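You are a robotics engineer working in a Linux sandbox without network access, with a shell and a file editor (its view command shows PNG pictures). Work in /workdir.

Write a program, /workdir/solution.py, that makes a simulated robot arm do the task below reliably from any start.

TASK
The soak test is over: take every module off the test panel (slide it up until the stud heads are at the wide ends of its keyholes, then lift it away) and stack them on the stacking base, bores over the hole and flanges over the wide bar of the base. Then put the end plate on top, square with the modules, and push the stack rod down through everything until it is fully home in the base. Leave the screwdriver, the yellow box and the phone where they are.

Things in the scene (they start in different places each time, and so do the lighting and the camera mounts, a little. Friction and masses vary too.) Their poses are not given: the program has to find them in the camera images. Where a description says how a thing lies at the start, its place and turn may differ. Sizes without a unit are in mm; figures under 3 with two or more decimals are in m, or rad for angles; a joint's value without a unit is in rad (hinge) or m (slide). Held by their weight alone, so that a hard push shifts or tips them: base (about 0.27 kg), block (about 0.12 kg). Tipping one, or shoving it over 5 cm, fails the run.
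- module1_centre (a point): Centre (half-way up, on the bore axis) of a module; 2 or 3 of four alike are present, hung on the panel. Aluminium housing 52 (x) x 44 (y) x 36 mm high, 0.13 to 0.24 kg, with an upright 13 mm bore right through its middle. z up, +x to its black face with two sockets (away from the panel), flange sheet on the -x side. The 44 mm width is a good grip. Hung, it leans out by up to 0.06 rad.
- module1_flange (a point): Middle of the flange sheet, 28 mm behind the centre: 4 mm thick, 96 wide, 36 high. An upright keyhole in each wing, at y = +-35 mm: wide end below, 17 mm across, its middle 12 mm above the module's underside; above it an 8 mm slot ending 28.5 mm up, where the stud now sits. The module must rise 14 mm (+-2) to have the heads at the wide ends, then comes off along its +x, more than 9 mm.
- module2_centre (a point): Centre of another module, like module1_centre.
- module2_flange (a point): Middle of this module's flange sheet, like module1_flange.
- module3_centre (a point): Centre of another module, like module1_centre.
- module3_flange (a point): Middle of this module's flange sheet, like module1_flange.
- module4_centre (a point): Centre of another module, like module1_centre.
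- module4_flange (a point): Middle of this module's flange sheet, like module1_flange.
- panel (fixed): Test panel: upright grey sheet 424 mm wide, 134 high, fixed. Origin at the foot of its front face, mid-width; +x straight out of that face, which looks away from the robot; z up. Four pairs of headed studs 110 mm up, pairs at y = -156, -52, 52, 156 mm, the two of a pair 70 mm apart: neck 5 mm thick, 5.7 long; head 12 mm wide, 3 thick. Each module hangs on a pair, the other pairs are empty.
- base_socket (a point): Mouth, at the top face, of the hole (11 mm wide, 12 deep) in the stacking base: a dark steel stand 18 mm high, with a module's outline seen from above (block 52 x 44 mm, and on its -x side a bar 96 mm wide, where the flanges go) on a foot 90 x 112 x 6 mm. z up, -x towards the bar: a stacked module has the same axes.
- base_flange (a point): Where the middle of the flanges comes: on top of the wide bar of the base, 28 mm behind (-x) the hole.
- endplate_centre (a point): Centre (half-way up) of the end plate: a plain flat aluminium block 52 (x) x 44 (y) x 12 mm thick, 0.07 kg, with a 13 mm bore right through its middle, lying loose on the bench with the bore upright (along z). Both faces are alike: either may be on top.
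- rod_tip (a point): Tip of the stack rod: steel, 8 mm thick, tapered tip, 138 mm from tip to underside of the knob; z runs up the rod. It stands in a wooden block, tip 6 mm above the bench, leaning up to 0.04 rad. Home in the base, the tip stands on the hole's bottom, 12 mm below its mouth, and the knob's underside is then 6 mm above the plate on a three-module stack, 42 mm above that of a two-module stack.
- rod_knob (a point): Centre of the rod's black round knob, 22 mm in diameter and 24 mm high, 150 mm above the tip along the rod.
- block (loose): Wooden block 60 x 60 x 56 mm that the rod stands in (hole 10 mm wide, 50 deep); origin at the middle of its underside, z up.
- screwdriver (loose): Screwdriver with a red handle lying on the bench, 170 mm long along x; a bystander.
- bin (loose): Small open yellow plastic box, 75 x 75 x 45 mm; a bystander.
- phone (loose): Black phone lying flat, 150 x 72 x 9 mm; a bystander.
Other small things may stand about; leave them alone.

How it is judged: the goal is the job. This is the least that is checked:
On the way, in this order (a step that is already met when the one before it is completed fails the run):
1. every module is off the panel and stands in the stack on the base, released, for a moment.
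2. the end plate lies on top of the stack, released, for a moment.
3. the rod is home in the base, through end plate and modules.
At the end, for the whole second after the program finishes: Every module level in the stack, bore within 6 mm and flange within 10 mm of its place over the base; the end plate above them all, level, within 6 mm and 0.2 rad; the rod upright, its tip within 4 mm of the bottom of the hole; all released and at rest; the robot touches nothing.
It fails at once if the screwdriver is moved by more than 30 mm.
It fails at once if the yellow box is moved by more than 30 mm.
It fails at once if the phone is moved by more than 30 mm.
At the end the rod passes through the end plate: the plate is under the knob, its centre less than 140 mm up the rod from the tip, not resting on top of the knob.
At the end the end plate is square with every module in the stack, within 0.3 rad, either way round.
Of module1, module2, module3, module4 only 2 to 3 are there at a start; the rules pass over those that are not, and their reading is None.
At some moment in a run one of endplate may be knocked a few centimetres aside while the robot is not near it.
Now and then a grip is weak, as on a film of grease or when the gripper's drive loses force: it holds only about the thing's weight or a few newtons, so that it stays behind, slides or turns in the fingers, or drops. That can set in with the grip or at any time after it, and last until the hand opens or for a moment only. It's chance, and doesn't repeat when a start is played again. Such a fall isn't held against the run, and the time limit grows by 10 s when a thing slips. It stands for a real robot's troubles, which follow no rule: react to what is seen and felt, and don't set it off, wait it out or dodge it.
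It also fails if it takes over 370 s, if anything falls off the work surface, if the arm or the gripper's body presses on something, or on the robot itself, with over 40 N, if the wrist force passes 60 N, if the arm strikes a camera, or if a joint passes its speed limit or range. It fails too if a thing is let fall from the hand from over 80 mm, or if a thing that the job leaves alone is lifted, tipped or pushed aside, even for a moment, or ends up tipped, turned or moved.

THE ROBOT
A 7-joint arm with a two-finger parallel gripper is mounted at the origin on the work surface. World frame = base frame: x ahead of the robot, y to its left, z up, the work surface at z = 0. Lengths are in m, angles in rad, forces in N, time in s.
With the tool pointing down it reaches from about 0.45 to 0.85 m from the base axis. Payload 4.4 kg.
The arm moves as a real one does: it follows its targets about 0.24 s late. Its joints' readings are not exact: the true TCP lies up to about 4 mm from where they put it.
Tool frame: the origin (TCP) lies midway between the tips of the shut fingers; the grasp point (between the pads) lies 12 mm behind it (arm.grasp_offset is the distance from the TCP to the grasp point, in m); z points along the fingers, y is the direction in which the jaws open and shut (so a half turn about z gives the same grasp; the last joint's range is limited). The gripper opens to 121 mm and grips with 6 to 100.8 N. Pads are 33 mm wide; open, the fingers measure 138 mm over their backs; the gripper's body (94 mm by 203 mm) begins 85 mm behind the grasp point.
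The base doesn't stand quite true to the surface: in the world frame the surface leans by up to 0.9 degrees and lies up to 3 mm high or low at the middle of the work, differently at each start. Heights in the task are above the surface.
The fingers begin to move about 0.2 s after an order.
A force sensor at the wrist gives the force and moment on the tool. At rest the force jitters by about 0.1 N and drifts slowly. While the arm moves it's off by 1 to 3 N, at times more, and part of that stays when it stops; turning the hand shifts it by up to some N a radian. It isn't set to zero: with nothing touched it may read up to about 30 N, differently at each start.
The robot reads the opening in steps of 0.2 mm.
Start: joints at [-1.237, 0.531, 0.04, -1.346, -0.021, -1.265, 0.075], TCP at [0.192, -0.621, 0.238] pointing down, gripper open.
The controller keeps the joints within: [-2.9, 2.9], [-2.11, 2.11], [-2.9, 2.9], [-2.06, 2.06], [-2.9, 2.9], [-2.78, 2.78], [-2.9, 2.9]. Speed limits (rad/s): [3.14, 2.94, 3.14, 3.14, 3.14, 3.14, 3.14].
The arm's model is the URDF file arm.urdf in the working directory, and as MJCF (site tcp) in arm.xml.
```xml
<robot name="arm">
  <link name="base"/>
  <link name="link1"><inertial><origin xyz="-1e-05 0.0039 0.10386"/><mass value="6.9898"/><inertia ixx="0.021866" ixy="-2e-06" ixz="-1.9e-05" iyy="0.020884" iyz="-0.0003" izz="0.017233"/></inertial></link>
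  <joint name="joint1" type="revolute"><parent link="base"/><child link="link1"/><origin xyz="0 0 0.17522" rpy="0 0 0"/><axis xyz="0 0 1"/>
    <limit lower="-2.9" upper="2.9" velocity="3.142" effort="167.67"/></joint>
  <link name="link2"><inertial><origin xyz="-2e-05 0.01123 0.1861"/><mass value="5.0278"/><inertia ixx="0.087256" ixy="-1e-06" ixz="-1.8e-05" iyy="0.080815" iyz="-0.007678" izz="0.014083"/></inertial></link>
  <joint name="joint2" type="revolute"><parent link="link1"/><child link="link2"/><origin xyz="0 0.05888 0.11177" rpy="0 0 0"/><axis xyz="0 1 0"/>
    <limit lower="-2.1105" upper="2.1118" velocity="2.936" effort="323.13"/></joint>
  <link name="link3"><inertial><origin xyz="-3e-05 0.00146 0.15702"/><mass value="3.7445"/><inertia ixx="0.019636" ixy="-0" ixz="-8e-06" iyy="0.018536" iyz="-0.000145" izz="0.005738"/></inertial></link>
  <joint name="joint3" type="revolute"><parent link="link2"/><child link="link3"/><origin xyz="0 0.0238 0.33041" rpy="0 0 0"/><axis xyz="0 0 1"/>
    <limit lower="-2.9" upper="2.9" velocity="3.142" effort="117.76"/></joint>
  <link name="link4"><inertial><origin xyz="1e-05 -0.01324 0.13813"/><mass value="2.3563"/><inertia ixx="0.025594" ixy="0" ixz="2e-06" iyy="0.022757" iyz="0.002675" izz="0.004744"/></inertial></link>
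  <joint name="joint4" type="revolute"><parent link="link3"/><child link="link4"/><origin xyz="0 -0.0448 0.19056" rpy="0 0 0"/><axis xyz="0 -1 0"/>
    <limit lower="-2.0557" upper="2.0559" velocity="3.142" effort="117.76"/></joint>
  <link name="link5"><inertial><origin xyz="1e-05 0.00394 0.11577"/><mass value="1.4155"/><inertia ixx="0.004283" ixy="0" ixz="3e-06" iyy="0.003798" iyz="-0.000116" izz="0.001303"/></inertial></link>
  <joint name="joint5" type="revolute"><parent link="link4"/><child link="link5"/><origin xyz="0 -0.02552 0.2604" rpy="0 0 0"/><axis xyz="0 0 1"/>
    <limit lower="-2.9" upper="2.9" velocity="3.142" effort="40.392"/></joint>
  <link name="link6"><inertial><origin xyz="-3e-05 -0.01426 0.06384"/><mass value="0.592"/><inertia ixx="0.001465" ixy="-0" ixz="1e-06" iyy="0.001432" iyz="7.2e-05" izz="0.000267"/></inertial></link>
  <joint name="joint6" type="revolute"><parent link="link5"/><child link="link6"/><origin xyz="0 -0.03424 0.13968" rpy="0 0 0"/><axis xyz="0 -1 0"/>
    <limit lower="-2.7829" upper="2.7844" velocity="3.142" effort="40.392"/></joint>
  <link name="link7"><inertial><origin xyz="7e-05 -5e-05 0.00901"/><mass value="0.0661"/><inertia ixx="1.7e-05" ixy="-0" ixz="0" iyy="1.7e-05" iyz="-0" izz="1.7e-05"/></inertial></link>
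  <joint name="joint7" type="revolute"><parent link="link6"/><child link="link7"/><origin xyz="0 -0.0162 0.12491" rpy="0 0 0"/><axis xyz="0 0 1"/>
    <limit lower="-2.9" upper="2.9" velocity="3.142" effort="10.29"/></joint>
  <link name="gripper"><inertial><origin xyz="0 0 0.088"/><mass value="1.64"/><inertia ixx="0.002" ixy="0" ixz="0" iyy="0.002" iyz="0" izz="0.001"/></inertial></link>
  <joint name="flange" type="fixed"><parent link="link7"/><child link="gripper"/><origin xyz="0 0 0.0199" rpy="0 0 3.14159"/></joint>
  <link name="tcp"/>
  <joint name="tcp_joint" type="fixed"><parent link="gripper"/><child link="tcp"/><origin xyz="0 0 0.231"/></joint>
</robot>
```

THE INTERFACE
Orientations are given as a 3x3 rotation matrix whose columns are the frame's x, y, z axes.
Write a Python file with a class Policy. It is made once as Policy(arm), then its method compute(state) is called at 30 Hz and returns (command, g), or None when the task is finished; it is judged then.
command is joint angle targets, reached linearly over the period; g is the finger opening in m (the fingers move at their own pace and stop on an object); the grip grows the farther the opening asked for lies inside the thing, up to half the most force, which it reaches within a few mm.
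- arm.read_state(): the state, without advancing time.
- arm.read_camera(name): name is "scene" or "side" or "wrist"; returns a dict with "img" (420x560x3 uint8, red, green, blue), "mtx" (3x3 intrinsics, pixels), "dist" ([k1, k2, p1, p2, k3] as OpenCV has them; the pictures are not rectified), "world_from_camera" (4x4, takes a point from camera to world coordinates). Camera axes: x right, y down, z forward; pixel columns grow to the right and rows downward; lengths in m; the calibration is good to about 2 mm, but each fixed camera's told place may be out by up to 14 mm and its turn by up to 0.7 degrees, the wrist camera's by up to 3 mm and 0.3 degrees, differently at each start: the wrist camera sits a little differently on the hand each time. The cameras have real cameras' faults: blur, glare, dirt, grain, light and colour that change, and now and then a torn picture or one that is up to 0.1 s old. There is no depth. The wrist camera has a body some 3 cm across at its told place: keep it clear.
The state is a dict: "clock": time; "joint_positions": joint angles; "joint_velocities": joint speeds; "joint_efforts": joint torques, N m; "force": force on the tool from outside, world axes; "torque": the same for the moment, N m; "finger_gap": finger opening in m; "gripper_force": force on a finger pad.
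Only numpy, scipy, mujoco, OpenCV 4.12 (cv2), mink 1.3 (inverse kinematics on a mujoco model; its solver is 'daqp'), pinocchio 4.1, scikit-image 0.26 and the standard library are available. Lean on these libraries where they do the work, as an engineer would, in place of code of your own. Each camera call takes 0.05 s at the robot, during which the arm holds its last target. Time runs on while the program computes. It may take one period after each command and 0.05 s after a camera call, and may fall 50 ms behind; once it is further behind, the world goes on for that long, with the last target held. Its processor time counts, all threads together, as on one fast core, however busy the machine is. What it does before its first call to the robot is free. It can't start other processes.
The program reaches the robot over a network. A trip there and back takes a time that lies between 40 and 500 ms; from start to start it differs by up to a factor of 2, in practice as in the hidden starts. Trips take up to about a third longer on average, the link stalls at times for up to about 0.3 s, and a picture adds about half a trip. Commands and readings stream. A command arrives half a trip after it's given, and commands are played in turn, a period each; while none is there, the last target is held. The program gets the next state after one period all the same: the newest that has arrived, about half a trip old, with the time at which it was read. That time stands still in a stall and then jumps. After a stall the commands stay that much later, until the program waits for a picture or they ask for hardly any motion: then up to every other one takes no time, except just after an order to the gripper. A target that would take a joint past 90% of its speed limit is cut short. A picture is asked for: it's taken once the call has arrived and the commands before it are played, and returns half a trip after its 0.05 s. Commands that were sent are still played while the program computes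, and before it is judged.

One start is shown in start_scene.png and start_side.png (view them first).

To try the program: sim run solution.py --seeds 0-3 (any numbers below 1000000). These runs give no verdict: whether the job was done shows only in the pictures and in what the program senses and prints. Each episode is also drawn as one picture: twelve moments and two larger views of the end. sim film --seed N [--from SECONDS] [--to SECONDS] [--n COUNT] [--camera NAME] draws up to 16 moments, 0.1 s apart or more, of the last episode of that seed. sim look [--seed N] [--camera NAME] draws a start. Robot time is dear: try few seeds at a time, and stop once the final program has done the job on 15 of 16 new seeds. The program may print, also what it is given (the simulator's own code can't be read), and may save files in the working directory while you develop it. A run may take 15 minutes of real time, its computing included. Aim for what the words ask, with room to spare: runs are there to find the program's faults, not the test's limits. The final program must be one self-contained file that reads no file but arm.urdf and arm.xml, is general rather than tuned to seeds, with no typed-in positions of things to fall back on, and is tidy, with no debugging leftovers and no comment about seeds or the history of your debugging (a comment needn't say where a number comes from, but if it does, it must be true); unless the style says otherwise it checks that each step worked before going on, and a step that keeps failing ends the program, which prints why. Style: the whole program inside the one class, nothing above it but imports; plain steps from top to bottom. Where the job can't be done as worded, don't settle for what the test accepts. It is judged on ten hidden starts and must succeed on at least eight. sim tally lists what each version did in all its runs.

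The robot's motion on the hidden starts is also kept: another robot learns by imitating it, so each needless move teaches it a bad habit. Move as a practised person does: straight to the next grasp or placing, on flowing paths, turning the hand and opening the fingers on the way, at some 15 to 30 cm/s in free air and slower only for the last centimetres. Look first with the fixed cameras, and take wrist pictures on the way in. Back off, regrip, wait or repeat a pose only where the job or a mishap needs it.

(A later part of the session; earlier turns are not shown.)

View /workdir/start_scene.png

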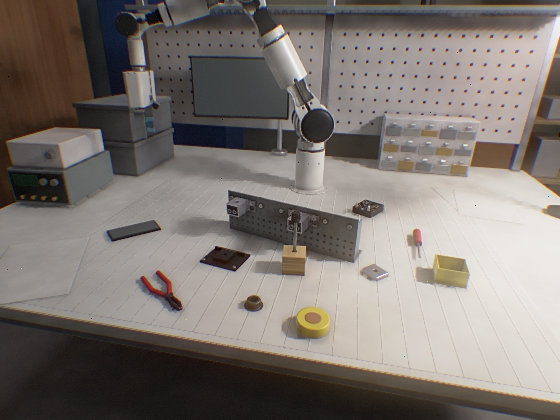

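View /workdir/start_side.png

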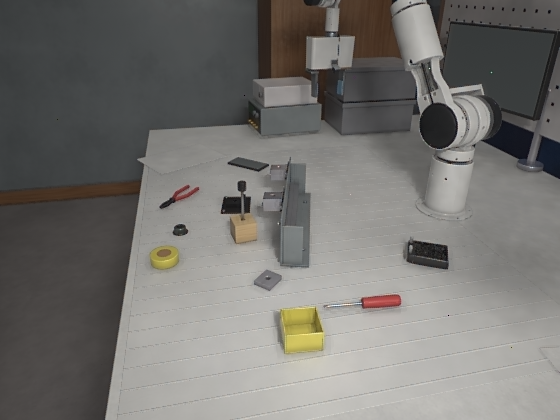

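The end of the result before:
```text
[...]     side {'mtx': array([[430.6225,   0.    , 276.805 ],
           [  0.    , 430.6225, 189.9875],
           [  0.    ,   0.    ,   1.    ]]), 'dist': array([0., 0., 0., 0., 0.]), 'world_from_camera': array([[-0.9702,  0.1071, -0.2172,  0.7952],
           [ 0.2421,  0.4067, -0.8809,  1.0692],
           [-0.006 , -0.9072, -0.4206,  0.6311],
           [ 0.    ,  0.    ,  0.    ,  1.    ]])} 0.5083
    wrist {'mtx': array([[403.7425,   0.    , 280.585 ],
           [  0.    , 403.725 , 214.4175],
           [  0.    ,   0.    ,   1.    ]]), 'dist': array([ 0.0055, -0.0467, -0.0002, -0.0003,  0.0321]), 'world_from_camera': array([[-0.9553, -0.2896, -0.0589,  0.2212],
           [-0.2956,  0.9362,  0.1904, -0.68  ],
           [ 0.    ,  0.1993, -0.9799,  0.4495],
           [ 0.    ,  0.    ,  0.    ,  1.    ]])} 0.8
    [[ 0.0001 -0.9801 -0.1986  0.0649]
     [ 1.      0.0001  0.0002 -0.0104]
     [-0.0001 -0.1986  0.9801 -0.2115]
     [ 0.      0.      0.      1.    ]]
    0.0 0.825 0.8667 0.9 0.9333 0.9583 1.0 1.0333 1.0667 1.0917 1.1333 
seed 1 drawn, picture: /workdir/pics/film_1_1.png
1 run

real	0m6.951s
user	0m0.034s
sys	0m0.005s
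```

```bash
cd /workdir; cat > dev/p1.py <<'E'
import numpy as np, mujoco, pickle, mink
from scipy.spatial.transform import Rotation as Ro, Slerp
class Policy:
    def __init__(s,arm):
        s.arm=arm; s.m=mujoco.MjModel.from_xml_path('arm.xml'); s.c=mink.Configuration(s.m)
        s.t=mink.FrameTask('tcp','site',1.0,1.0); s.p=mink.PostureTask(s.m,[0,0,0.05,0,0,0,0]); s.p.set_target(np.zeros(7))
        s.g=s.run(); s.log=[]; s.pics=[]
    def compute(s,st):
        s.st=st; s.log.append((st,s.c.q.copy()))
        r=next(s.g,None)
        if r is None: pickle.dump((s.pics,s.log),open('data/last.pkl','wb'))
        return r
    def pic(s,n):
        r=s.arm.read_camera(n); r['name']=n; r['st']=s.arm.read_state(); r['q']=s.c.q.copy(); s.pics.append(r)
    def go(s,p,yaw,T,g):
        X=s.c.get_transform_frame_to_world('tcp','site').as_matrix()
        R=Ro.from_euler('z',yaw).as_matrix()@np.diag([1,-1,-1.])
        sl=Slerp([0,1],Ro.from_matrix([X[:3,:3],R])); n=int(T*30)
        for i in range(1,n+20):
            u=min(i/n,1); u=u**3*(10-15*u+6*u*u)
            Y=np.eye(4);Y[:3,:3]=sl(u).as_matrix();Y[:3,3]=X[:3,3]+u*(np.array(p)-X[:3,3])
            s.t.set_target(mink.SE3.from_matrix(Y))
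            for k in range(2): s.c.integrate_inplace(mink.solve_ik(s.c,[s.t,s.p],1,'daqp',1e-6),1)
            yield s.c.q.copy(),g
    def run(s):
        s.c.update(s.st['joint_positions'])
        for n in ['scene','side','wrist']: s.pic(n)
        yield from s.go([0.62,-0.2,0.30],0,3,0.07); s.pic('wrist')
        yield from s.go([0.62,0.0,0.30],0,1.2,0.07); s.pic('wrist')
        yield from s.go([0.62,0.2,0.30],0,1.2,0.07); s.pic('wrist')
        yield from s.go([0.60,0.1,0.21],0,1.2,0.07); s.pic('wrist')
        yield from s.go([0.60,-0.1,0.21],0,1.2,0.07); s.pic('wrist')
E
for s in 1 2 3; do sim run dev/p1.py --seeds $s; mv data/last.pkl data/s$s.pkl; done
cat > dev/v1.py <<'E'
import pickle,cv2,sys,numpy as np
P,L=pickle.load(open(sys.argv[1],'rb'))
ims=[p['img'][...,::-1] for p in P if p['name']=='wrist']
ims=[cv2.resize(i[:300],None,fx=1.6,fy=1.6,interpolation=cv2.INTER_CUBIC) for i in ims]
cv2.imwrite('dev/m.png',np.vstack([np.hstack(ims[i:i+2]) for i in range(0,len(ims),2)]))
E
python dev/v1.py data/s2.pkl
```

View /workdir/dev/m.png

```text
seed 1: ran (14.63 s)
  peaks (forces smoothed over 0.04 s; joint_speed as a share of its limit): {'wrist_N': 1.24, 'joint_speed': 0.2}
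seed 1 drawn, picture: /workdir/pics/film_2_1.png
1 run
seed 2: ran (14.64 s)
  peaks (forces smoothed over 0.04 s; joint_speed as a share of its limit): {'wrist_N': 1.24, 'joint_speed': 0.2}
seed 2 drawn, picture: /workdir/pics/film_3_2.png
1 run
seed 3: ran (15.17 s)
  peaks (forces smoothed over 0.04 s; joint_speed as a share of its limit): {'wrist_N': 1.24, 'joint_speed': 0.2}
seed 3 drawn, picture: /workdir/pics/film_4_3.png
1 run
```

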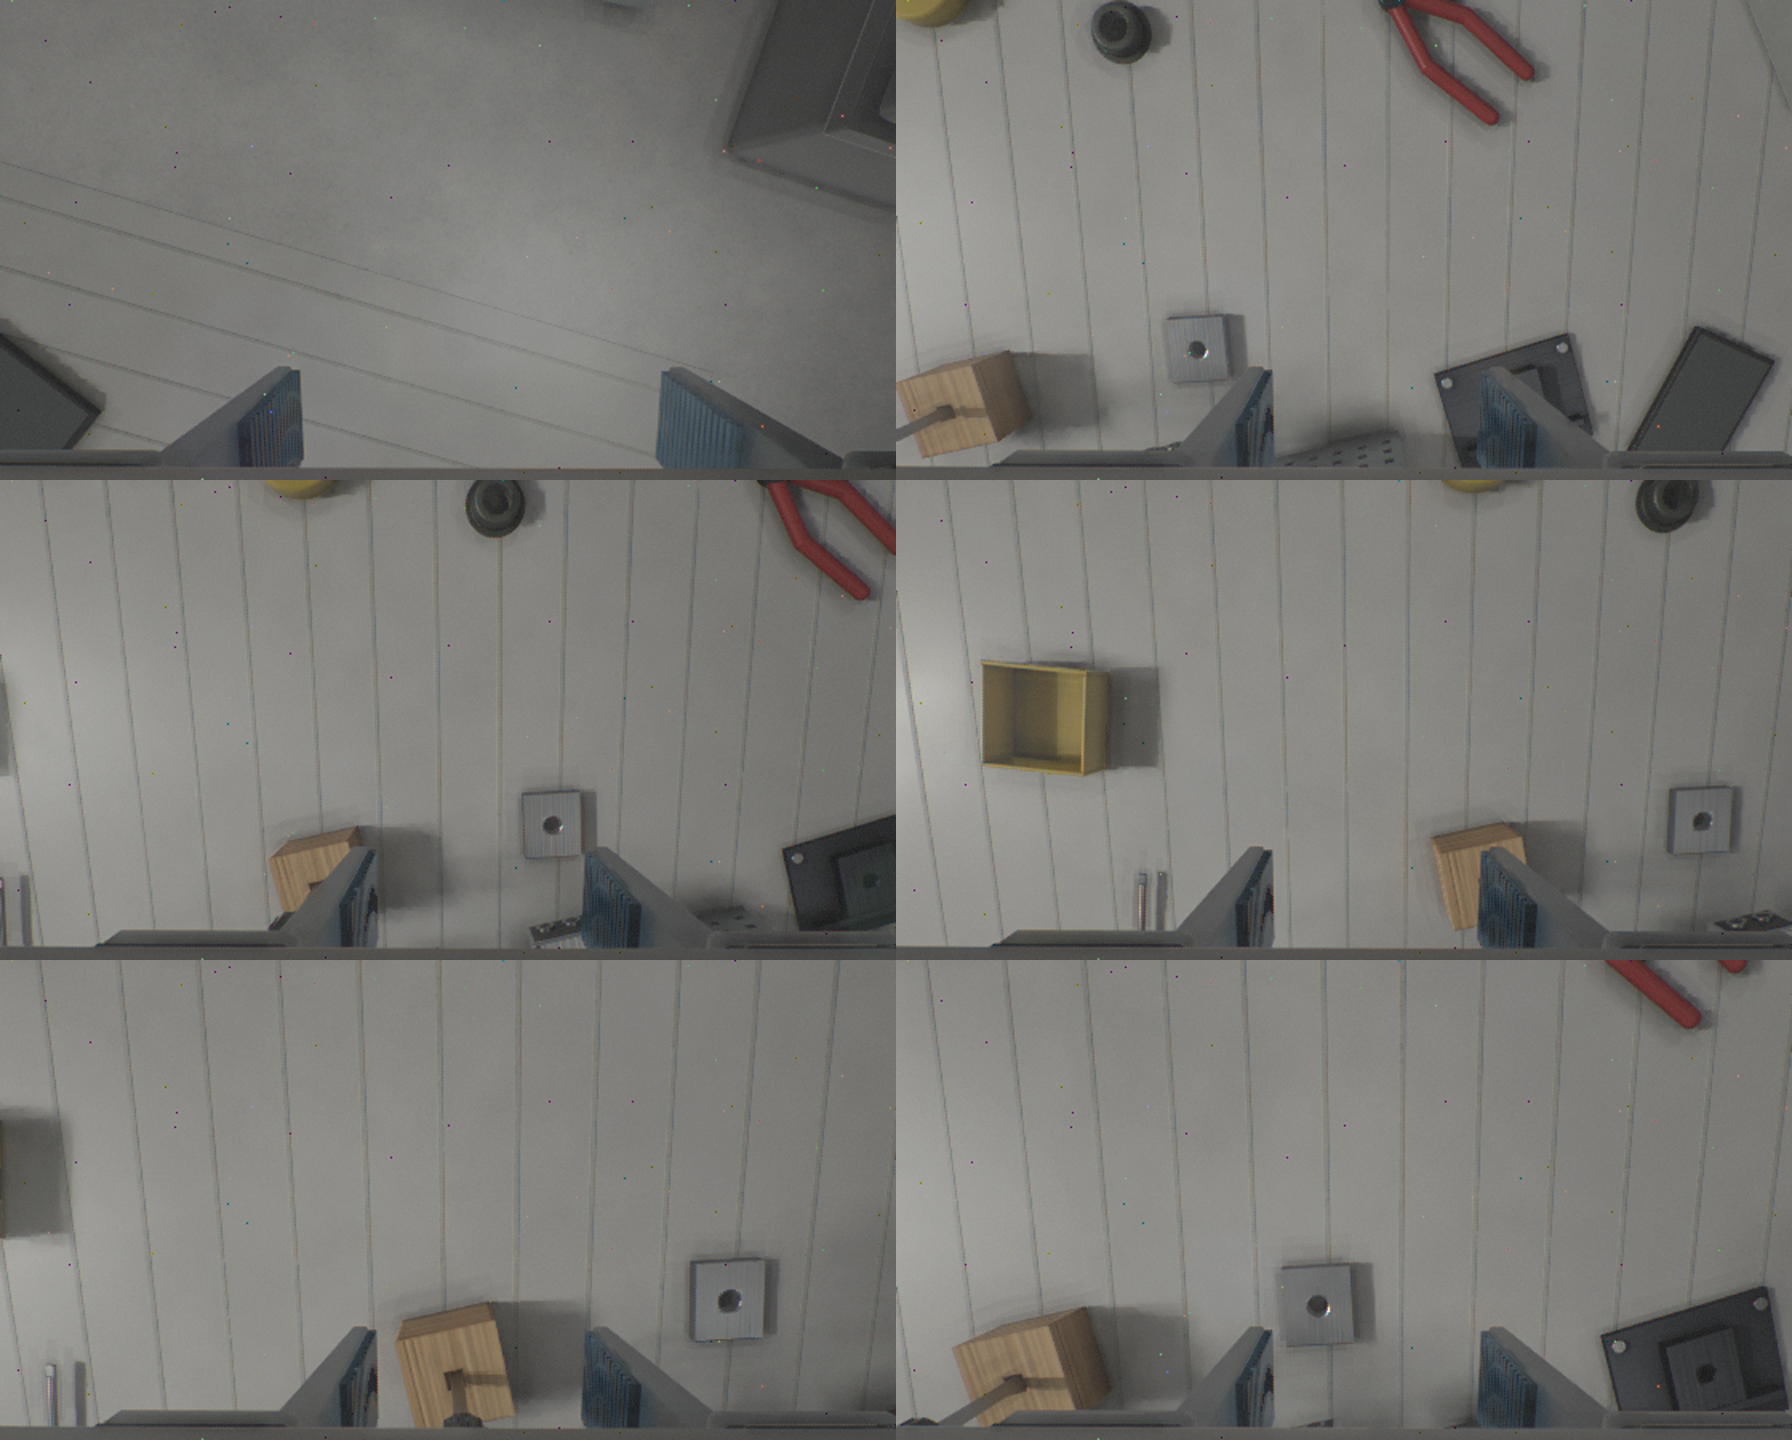

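```bash
cd /workdir; python - <<'E'
s=open('dev/p1.py').read()
s=s[:s.index("        for n in ['scene'")]+'''        for n in ['scene','side']: s.pic(n)
        yield from s.go([0.45,-0.12,0.30],0,2.2,0.07); s.pic('wrist')
        yield from s.go([0.47,0.08,0.21],0,1.0,0.07); s.pic('wrist')
'''
open('dev/p2.py','w').write(s)
E
for s in 4 5 6 7 8 9 10 11; do sim run dev/p2.py --seeds $s | head -1; mv data/last.pkl data/s$s.pkl; done
python - <<'E'
import pickle,cv2,sys,numpy as np
ims=[]
for s in range(4,12):
  P,L=pickle.load(open(f'data/s{s}.pkl','rb'))
  ims+=[P[0]['img'][120:,:,::-1],P[2]['img'][:300,:,::-1],P[3]['img'][:300,:,::-1]]
cv2.imwrite('dev/m.png',np.vstack([np.hstack(ims[i:i+3]) for i in range(0,12,3)]))
cv2.imwrite('dev/m2.png',np.vstack([np.hstack(ims[i:i+3]) for i in range(12,24,3)]))
E
```

View /workdir/dev/m.png

View /workdir/dev/m2.png

```text
seed 4: ran (7.02 s)
seed 5: ran (7.64 s)
seed 6: ran (7.66 s)
seed 7: ran (7.37 s)
seed 8: ran (7.76 s)
seed 9: ran (7.23 s)
seed 10: ran (7.77 s)
seed 11: ran (7.04 s)
```

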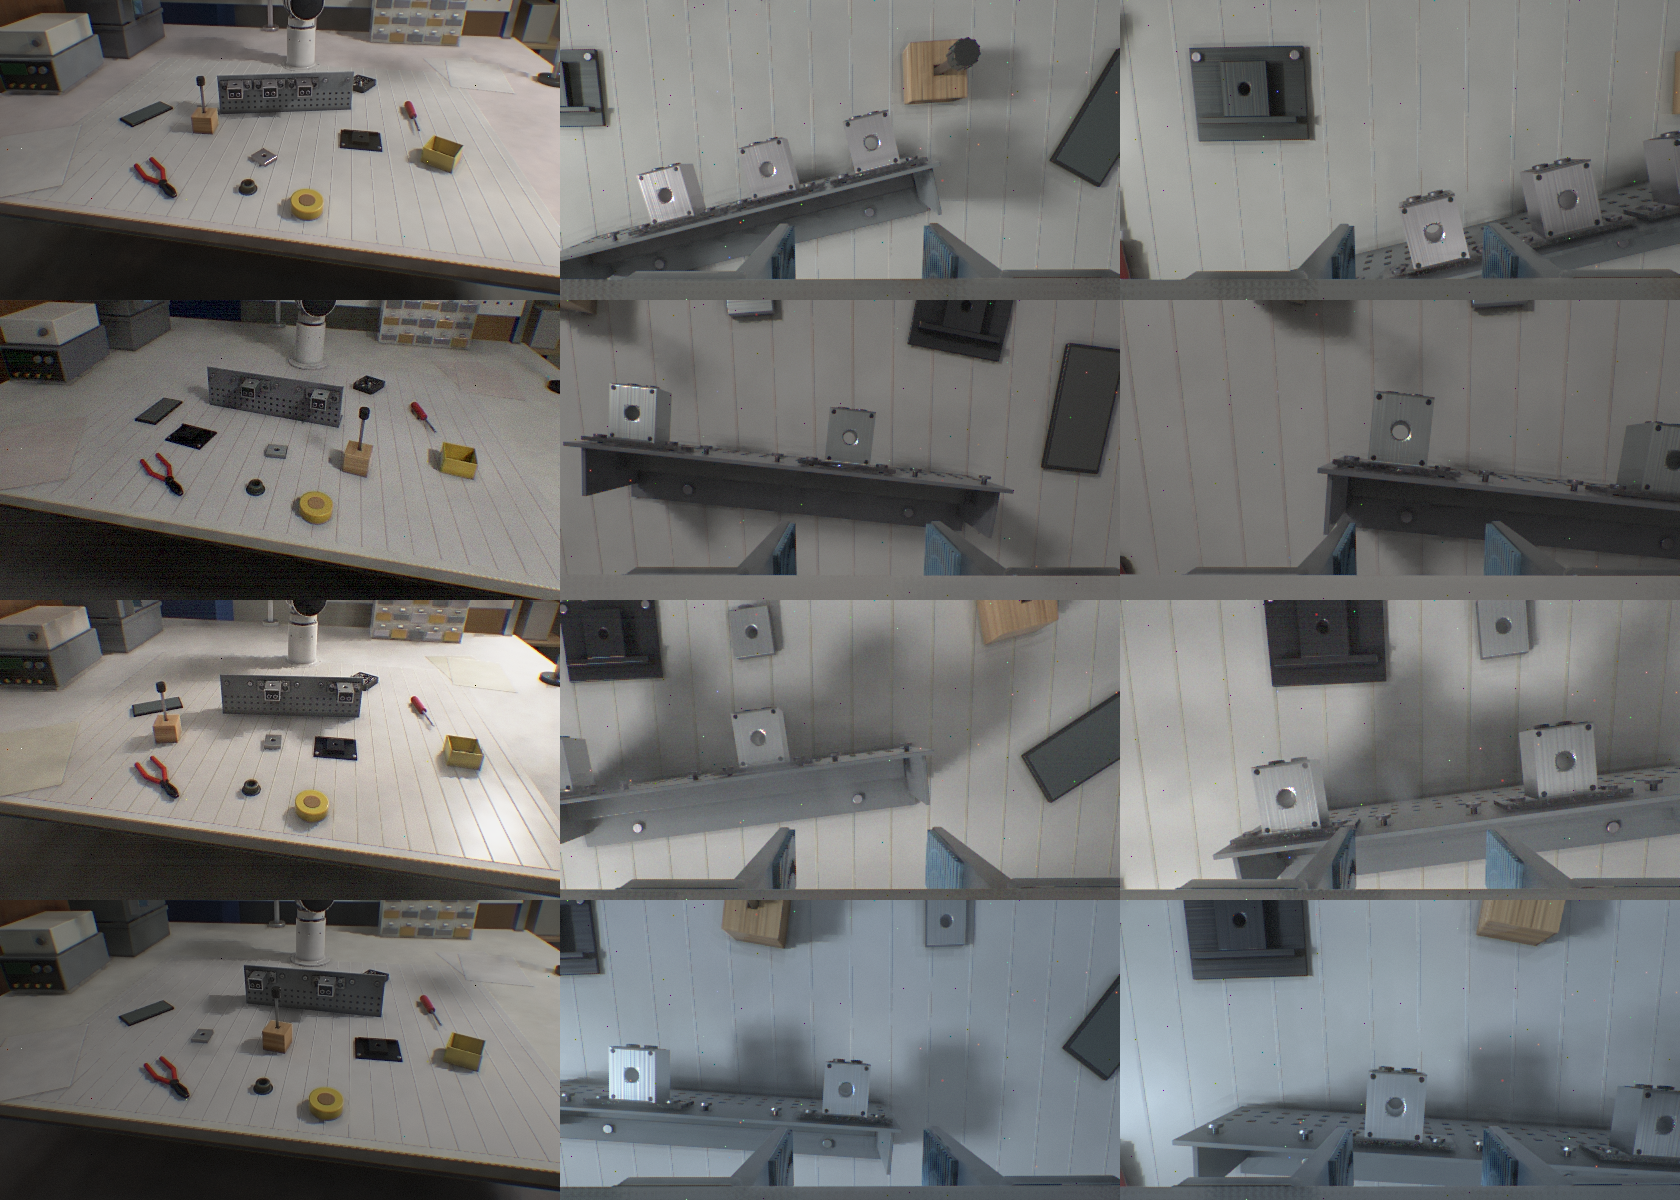

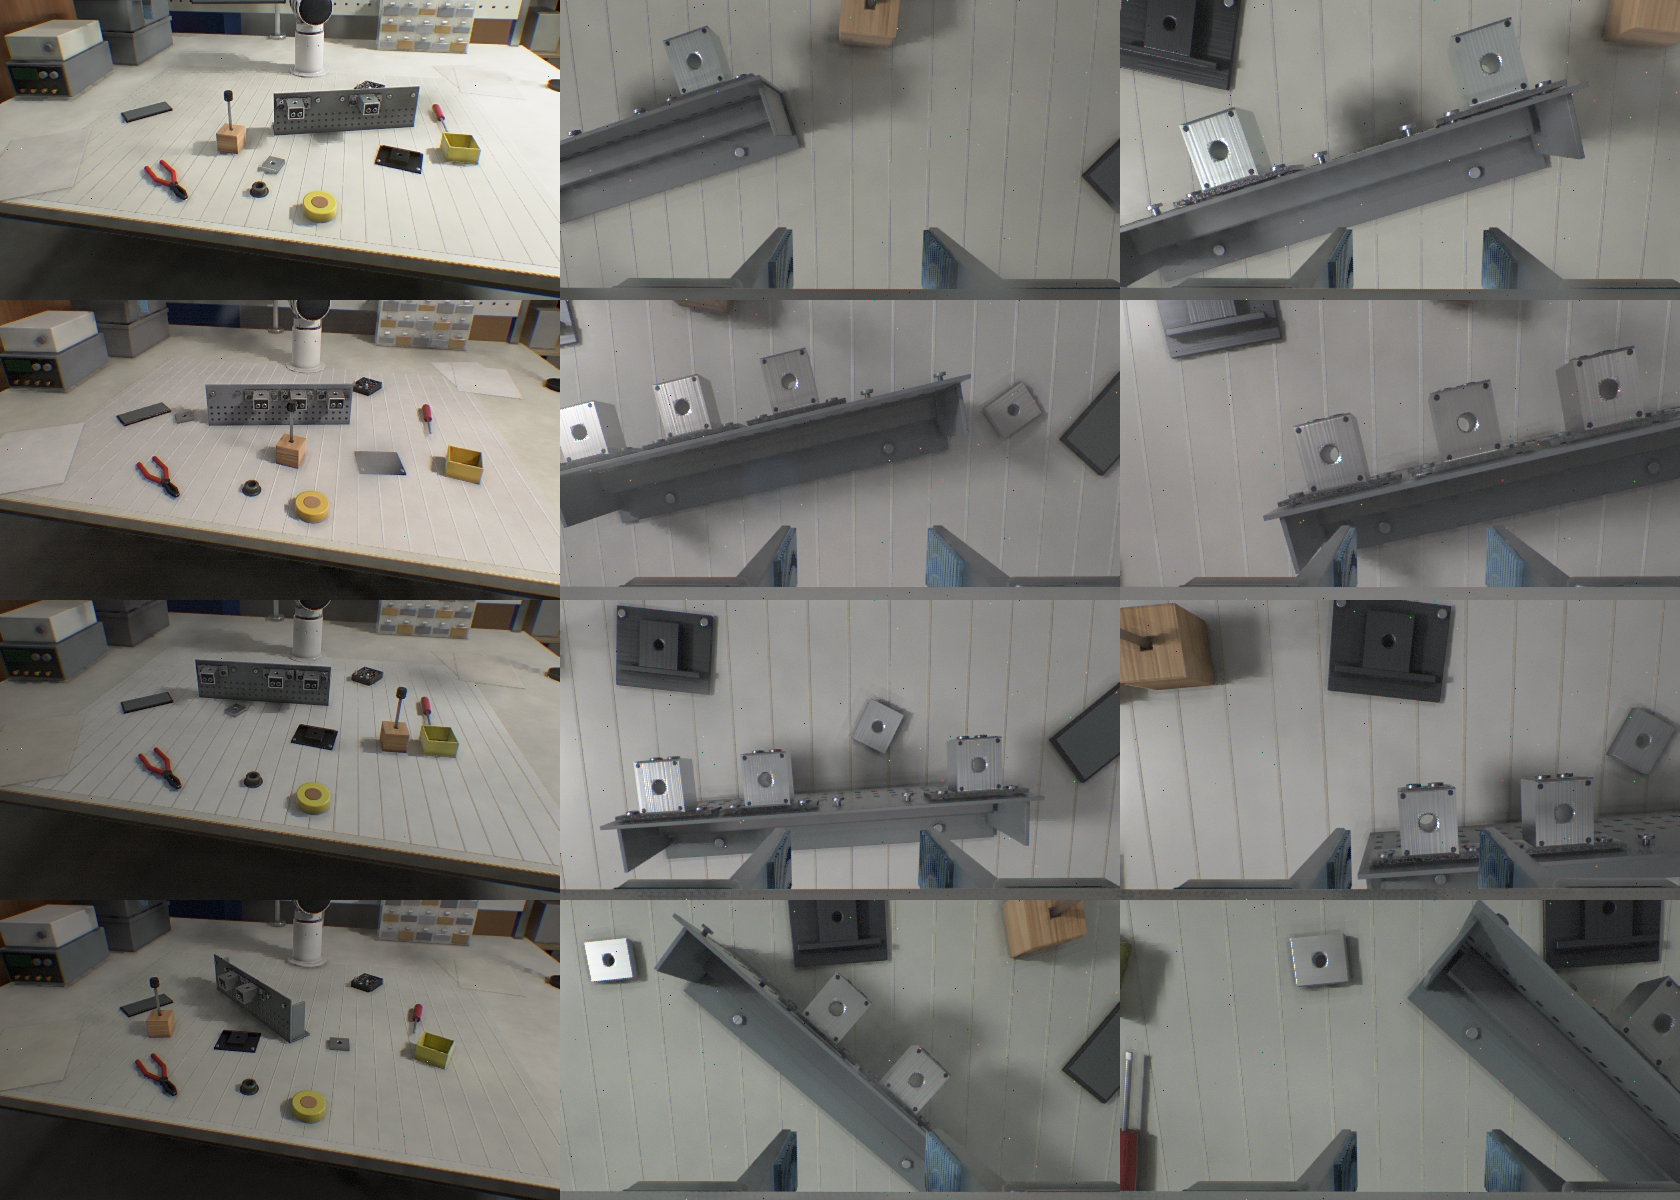

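```bash
cd /workdir; for s in $(seq 12 51); do sim look --seed $s >/dev/null; done; python - <<'E'
import cv2,numpy as np
ims=[cv2.imread(f'pics/look_{i}.png')[165:335,100:500] for i in range(5,45)]
for i,m in enumerate(ims): cv2.putText(m,str(i+12),(3,15),0,0.5,(0,0,255),1)
cv2.imwrite('dev/m.png',np.vstack([np.hstack(ims[i:i+5]) for i in range(0,40,5)]))
E
```

View /workdir/dev/m.png

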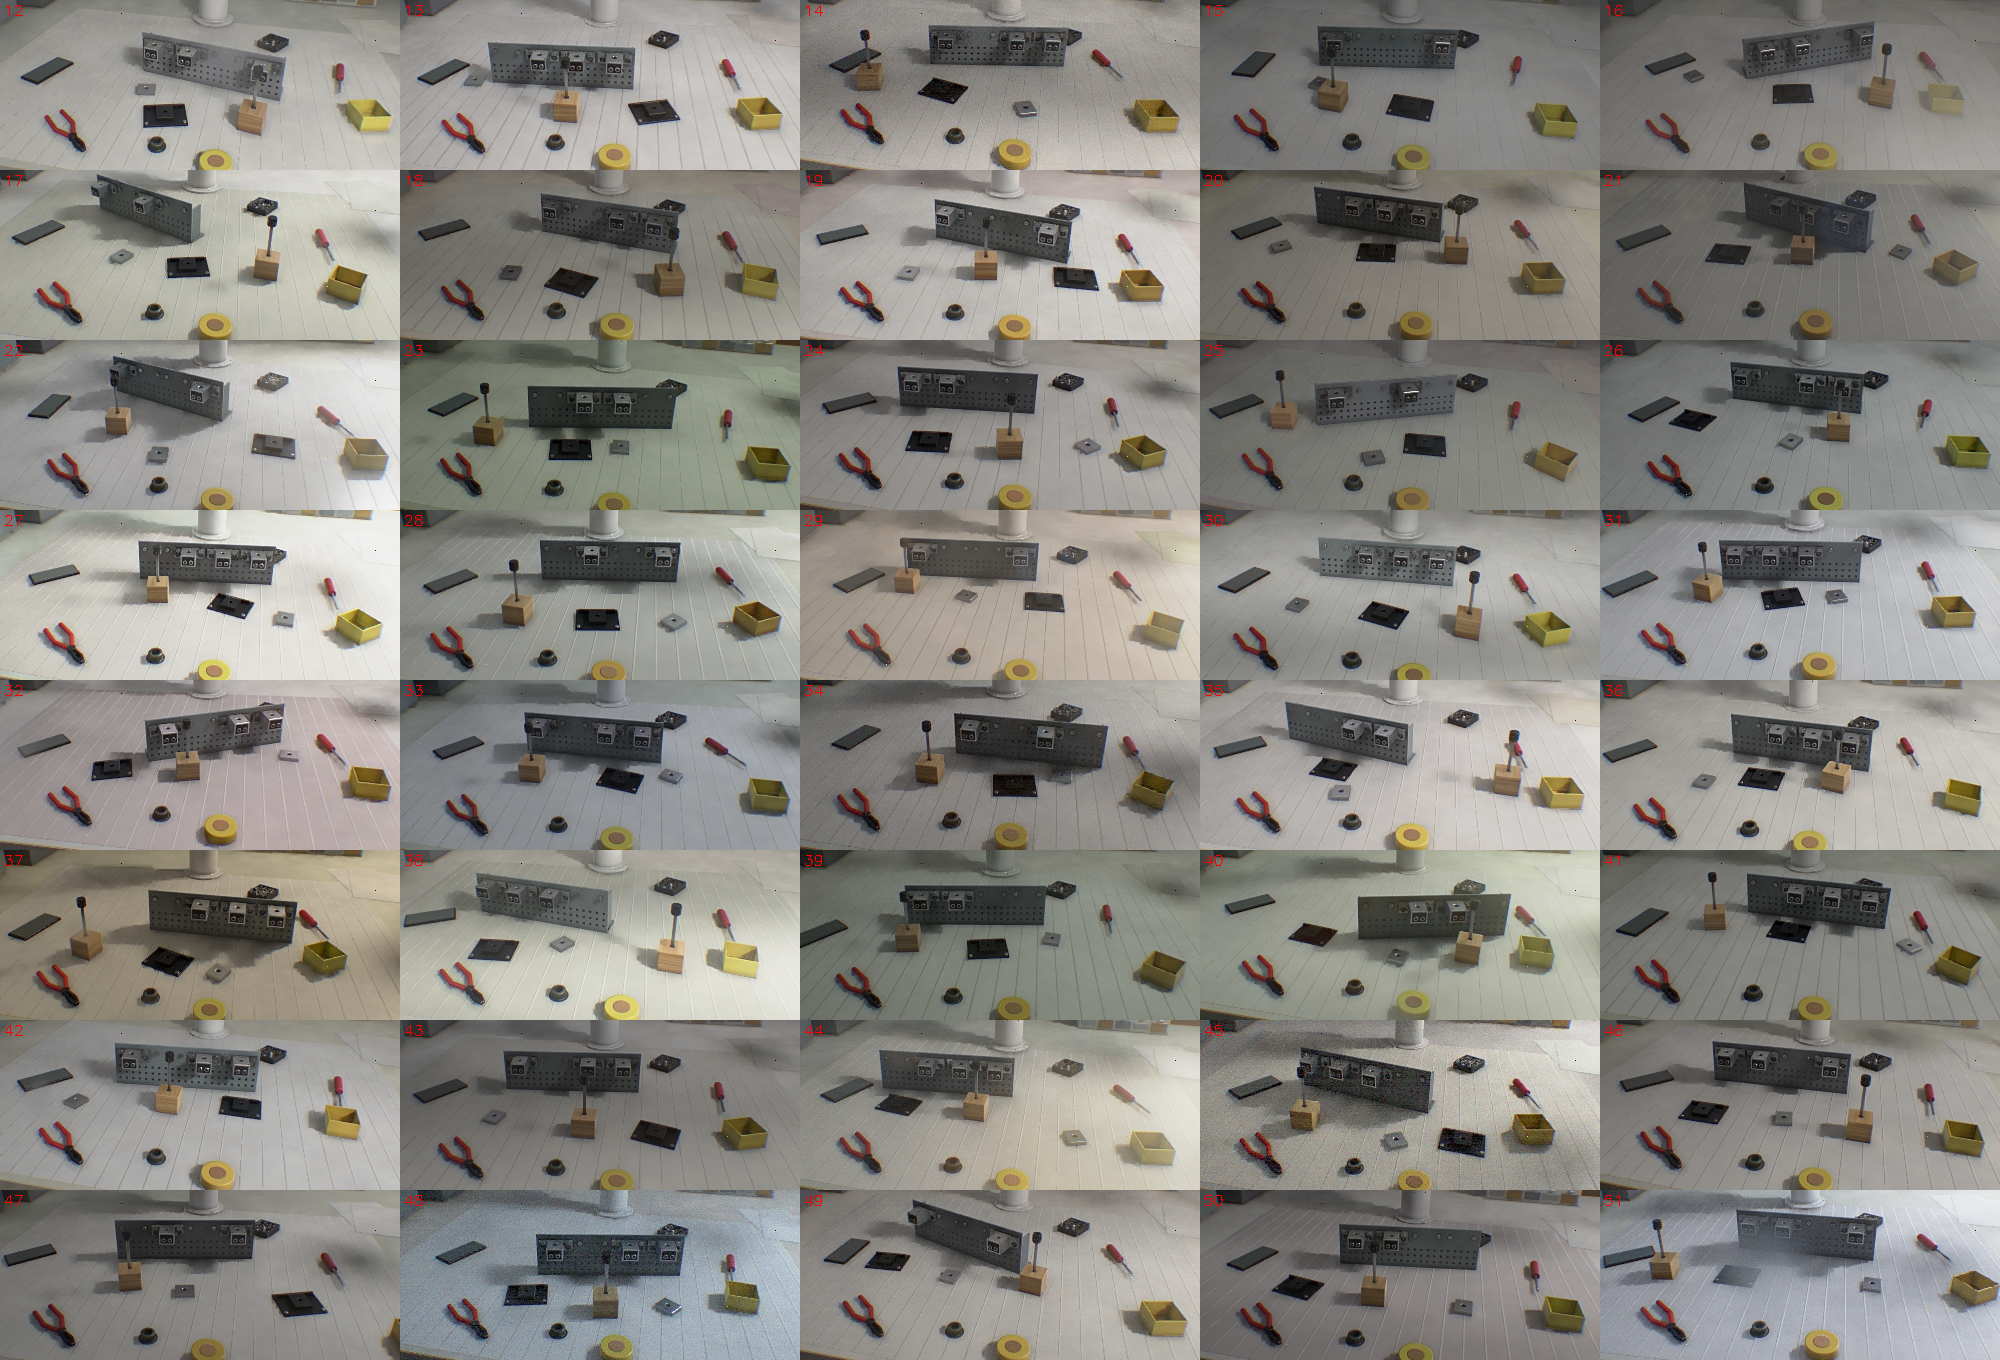

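```bash
cd /workdir; python - <<'E'
import pickle,cv2,numpy as np
np.set_printoptions(precision=4,suppress=True,linewidth=200)
try:
    import matplotlib; print('mpl')
except Exception as e: print(e)
P,L=pickle.load(open('data/s2.pkl','rb'))
for i in range(100,175,2):
    st,q=L[i]; print(i,round(st['clock'],3),q[0].round(4),st['joint_positions'][0].round(4),(st['joint_positions']-q)*1000,st['force'],st['finger_gap'])
for s in range(4,12):
    P,L=pickle.load(open(f'data/s{s}.pkl','rb')); print([round(p['st']['clock'],2) for p in P], P[0]['mtx'][0,0],P[0]['world_from_camera'][:3,3],P[2]['mtx'].ravel()[[0,2,5]])
def crop(s,k,u,v,r=60):
    P,L=pickle.load(open(f'data/s{s}.pkl','rb')); im=np.pad(P[k]['img'][...,::-1],((99,99),(99,99),(0,0)))
    im=im[v+99-r:v+99+r,u+99-r:u+99+r]; im=np.clip(im*(220/np.percentile(im,98)),0,255).astype('uint8')
    return cv2.resize(im,(480,480),interpolation=cv2.INTER_CUBIC)
ims=[crop(4,3,445,200),crop(5,3,280,130),crop(7,3,275,205),crop(10,3,308,220),crop(4,3,130,92),crop(10,3,272,55),crop(6,3,205,40,70),crop(4,2,385,70),crop(11,3,200,60,40),crop(2,7,265,215,40),crop(8,3,210,255,40),crop(8,3,390,255,40)]
cv2.imwrite('dev/m.png',np.vstack([np.hstack(ims[i:i+4]) for i in range(0,12,4)]))
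E
```

View /workdir/dev/m.png

```text
No module named 'matplotlib'
100 4.117 -0.2536 -0.2561 [-2.5638 -1.555   0.081  -2.7659  0.443   1.2877  1.1569] [-0.3694 -1.9623 -8.747 ] 0.07007000000000001
102 4.183 -0.2536 -0.2553 [-1.7848 -1.0864  0.0848 -1.7117  0.4526  0.7278  0.6572] [-0.6656 -1.6764 -8.6693] 0.07007000000000001
104 4.25 -0.2536 -0.2549 [-1.3503 -0.7637  0.077  -1.0882  0.4618  0.4099  0.3757] [-0.3563 -1.7699 -8.8885] 0.07007000000000001
106 4.325 -0.2536 -0.2545 [-0.9487 -0.577   0.0658 -0.656   0.321   0.217   0.1999] [-0.234  -1.8812 -8.9161] 0.07007000000000001
108 4.392 -0.2536 -0.2543 [-0.7211 -0.4065  0.0742 -0.4286  0.1757  0.1094  0.1179] [-0.4393 -1.9222 -8.7927] 0.07007000000000001
110 4.758 -0.2535 -0.2536 [-0.1435 -0.0163  0.0889  0.0234  0.0141 -0.0259 -0.0678] [-0.2105 -1.8365 -8.7585] 0.07007000000000001
112 4.825 -0.252 -0.2536 [-1.541   0.5966  0.0717  1.0111  0.0191 -0.3844 -1.5036] [-0.205  -1.6952 -8.8671] 0.07007000000000001
114 4.892 -0.2471 -0.2536 [-6.429   2.6248  0.0375  4.3316  0.0148 -1.7063 -6.4004] [-0.2291 -1.9367 -8.7992] 0.07007000000000001
116 4.95 -0.2375 -0.2536 [-16.0786   6.4745   0.0485  10.6447   0.0238  -4.1877 -16.0734] [-0.3387 -1.6337 -8.7845] 0.07007000000000001
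118 5.025 -0.2225 -0.2535 [-31.0578  12.1512   0.065   19.9491  -0.0073  -7.7976 -31.106 ] [-0.1223 -2.0067 -8.7311] 0.07007000000000001
120 5.092 -0.2021 -0.2532 [-51.1038  19.3324  -0.0721  31.6692  -0.0553 -12.3256 -51.4957] [-0.2245 -2.0165 -8.877 ] 0.07007000000000001
122 5.158 -0.1768 -0.2518 [-75.0035  27.3742  -0.2553  44.58    -0.1627 -17.3206 -74.8938] [-0.4246 -2.5785 -8.5866] 0.07007000000000001
124 5.217 -0.1476 -0.2488 [-101.2329   34.8322   -0.3809   55.9007   -0.2699  -22.2623 -100.5704] [-0.3919 -2.7791 -9.532 ] 0.07007000000000001
126 5.292 -0.1157 -0.2412 [-125.5007   39.6333   -0.4756   62.6134   -0.3126  -24.739  -124.1363] [-0.5687 -2.51   -9.5761] 0.07007000000000001
128 5.35 -0.0827 -0.2316 [-148.8609   42.286    -0.4961   66.6393   -0.3174  -25.934  -147.1861] [-0.2765 -2.7714 -9.5542] 0.07007000000000001
130 5.425 -0.0503 -0.2139 [-163.6203   40.6461   -0.5043   64.2309   -0.2841  -24.753  -161.8579] [-0.7778 -2.111  -8.8249] 0.07007000000000001
132 5.492 -0.0201 -0.1932 [-173.1203   37.095    -0.4974   58.9705   -0.2955  -22.6244 -171.6814] [-1.0572 -2.351  -9.1865] 0.07007000000000001
134 5.558 0.0064 -0.1685 [-174.9147   31.7736   -0.4931   50.9533   -0.3021  -19.5706 -173.9449] [-1.8752 -1.4782 -8.5582] 0.07007000000000001
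136 5.625 0.028 -0.1407 [-168.7106   25.587    -0.5018   41.4217   -0.2991  -15.9753 -168.2555] [-0.5806 -1.8198 -8.4597] 0.07007000000000001
138 5.692 0.0441 -0.1107 [-154.8643   19.2643   -0.5097   31.7437   -0.2714  -12.3836 -155.024 ] [ 0.5712 -1.6883 -9.5975] 0.07007000000000001
140 5.758 0.0545 -0.0801 [-134.6135   13.5805   -0.4686   22.9053   -0.2371   -9.1084 -135.5464] [ 0.754  -2.7788 -8.304 ] 0.07007000000000001
142 5.825 0.0598 -0.0501 [-109.9599    8.8919   -0.4421   15.6478   -0.2324   -6.4119 -111.7253] [-0.1414 -0.9438 -9.2045] 0.07007000000000001
144 5.892 0.0614 -0.0223 [-83.7097   5.374   -0.4281  10.1764  -0.2655  -4.3755 -86.2687] [ 0.4647 -2.5787 -8.6565] 0.07007000000000001
146 5.958 0.0615 0.0022 [-59.2929   2.9267  -0.4447   6.3241  -0.2549  -2.9347 -62.6207] [-1.455  -0.2023 -9.6032] 0.07007000000000001
148 6.017 0.0615 0.0201 [-41.3868   1.5329  -0.4378   3.9982  -0.2407  -2.0493 -45.2498] [-0.5695 -0.3827 -9.0204] 0.07007000000000001
150 6.092 0.0615 0.0374 [-24.0613   0.6002  -0.4343   2.2315  -0.235   -1.2424 -27.9877] [-1.2614 -0.9085 -8.7081] 0.07007000000000001
152 6.15 0.0615 0.0464 [-15.0444   0.3339  -0.4596   1.4291  -0.2414  -0.8395 -18.5052] [-0.5081 -0.0846 -9.0032] 0.07007000000000001
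154 6.225 0.0615 0.0533 [ -8.1895   0.2863  -0.4675   0.8004  -0.2755  -0.4837 -10.502 ] [-0.4183 -1.1596 -8.9028] 0.07007000000000001
156 6.292 0.0615 0.0564 [-5.0612  0.2632 -0.466   0.4667 -0.2575 -0.3246 -6.1673] [-0.2626 -1.5425 -8.9154] 0.07007000000000001
158 6.358 0.0615 0.058 [-3.4752  0.282  -0.4674  0.2669 -0.2607 -0.1903 -3.5718] [-0.4321 -1.5811 -9.1085] 0.07007000000000001
160 6.417 0.0615 0.0587 [-2.7797  0.2734 -0.4674  0.1809 -0.2599 -0.1487 -2.1706] [-0.2161 -1.9479 -9.073 ] 0.07007000000000001
162 6.492 0.0615 0.0592 [-2.2163  0.2373 -0.467   0.1165 -0.2662 -0.0959 -1.135 ] [-0.2868 -1.8751 -8.7669] 0.07007000000000001
164 6.558 0.0615 0.0596 [-1.8315  0.1673 -0.4929  0.045  -0.2737 -0.0894 -0.6482] [-0.1363 -1.9736 -9.0492] 0.07007000000000001
166 6.925 0.062 0.0612 [-0.8083  0.0088 -0.1246  0.0047 -0.2823 -0.0045 -0.5143] [-0.1189 -1.6925 -8.6706] 0.07007000000000001
168 6.992 0.0652 0.0613 [-3.8847 -0.0013 -0.0719  0.026  -0.2531 -0.0321 -3.7147] [-0.3612 -2.0013 -8.8239] 0.07007000000000001
170 7.058 0.0729 0.0614 [-11.5295  -0.0862  -0.0435  -0.1231  -0.0802   0.0278 -11.4364] [-0.1961 -1.7661 -8.8863] 0.07007000000000001
172 7.117 0.0861 0.0614 [-24.6426  -0.3651  -0.0792  -0.58    -0.0772   0.2017 -24.6051] [-0.2478 -1.9131 -8.9224] 0.07007000000000001
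174 7.192 0.1049 0.0616 [-43.2761  -1.1551  -0.0404  -1.8125  -0.0603   0.6303 -43.1455] [-0.0867 -2.0874 -8.8878] 0.07007000000000001
[0.23, 0.53, 3.67, 5.64] 361.90000000000003 [1.4584 0.1757 0.5615] [403.7425 280.585  214.4175]
[0.33, 0.75, 4.12, 6.21] 361.90000000000003 [1.4485 0.1382 0.5645] [403.7425 280.585  214.4175]
[0.33, 0.77, 4.11, 6.22] 361.90000000000003 [1.4478 0.152  0.5654] [403.7425 280.585  214.4175]
[0.28, 0.65, 3.91, 5.95] 361.90000000000003 [1.4265 0.1354 0.5466] [403.7425 280.585  214.4175]
[0.36, 0.84, 4.17, 6.32] 361.90000000000003 [1.4789 0.1572 0.5309] [403.7425 280.585  214.4175]
[0.25, 0.62, 3.83, 5.83] 361.90000000000003 [1.4463 0.1669 0.5389] [403.7425 280.585  214.4175]
[0.33, 0.81, 4.17, 6.33] 361.90000000000003 [1.4469 0.1615 0.5562] [403.7425 280.585  214.4175]
[0.23, 0.54, 3.69, 5.66] 361.90000000000003 [1.4282 0.1739 0.5616] [403.7425 280.585  214.4175]
```

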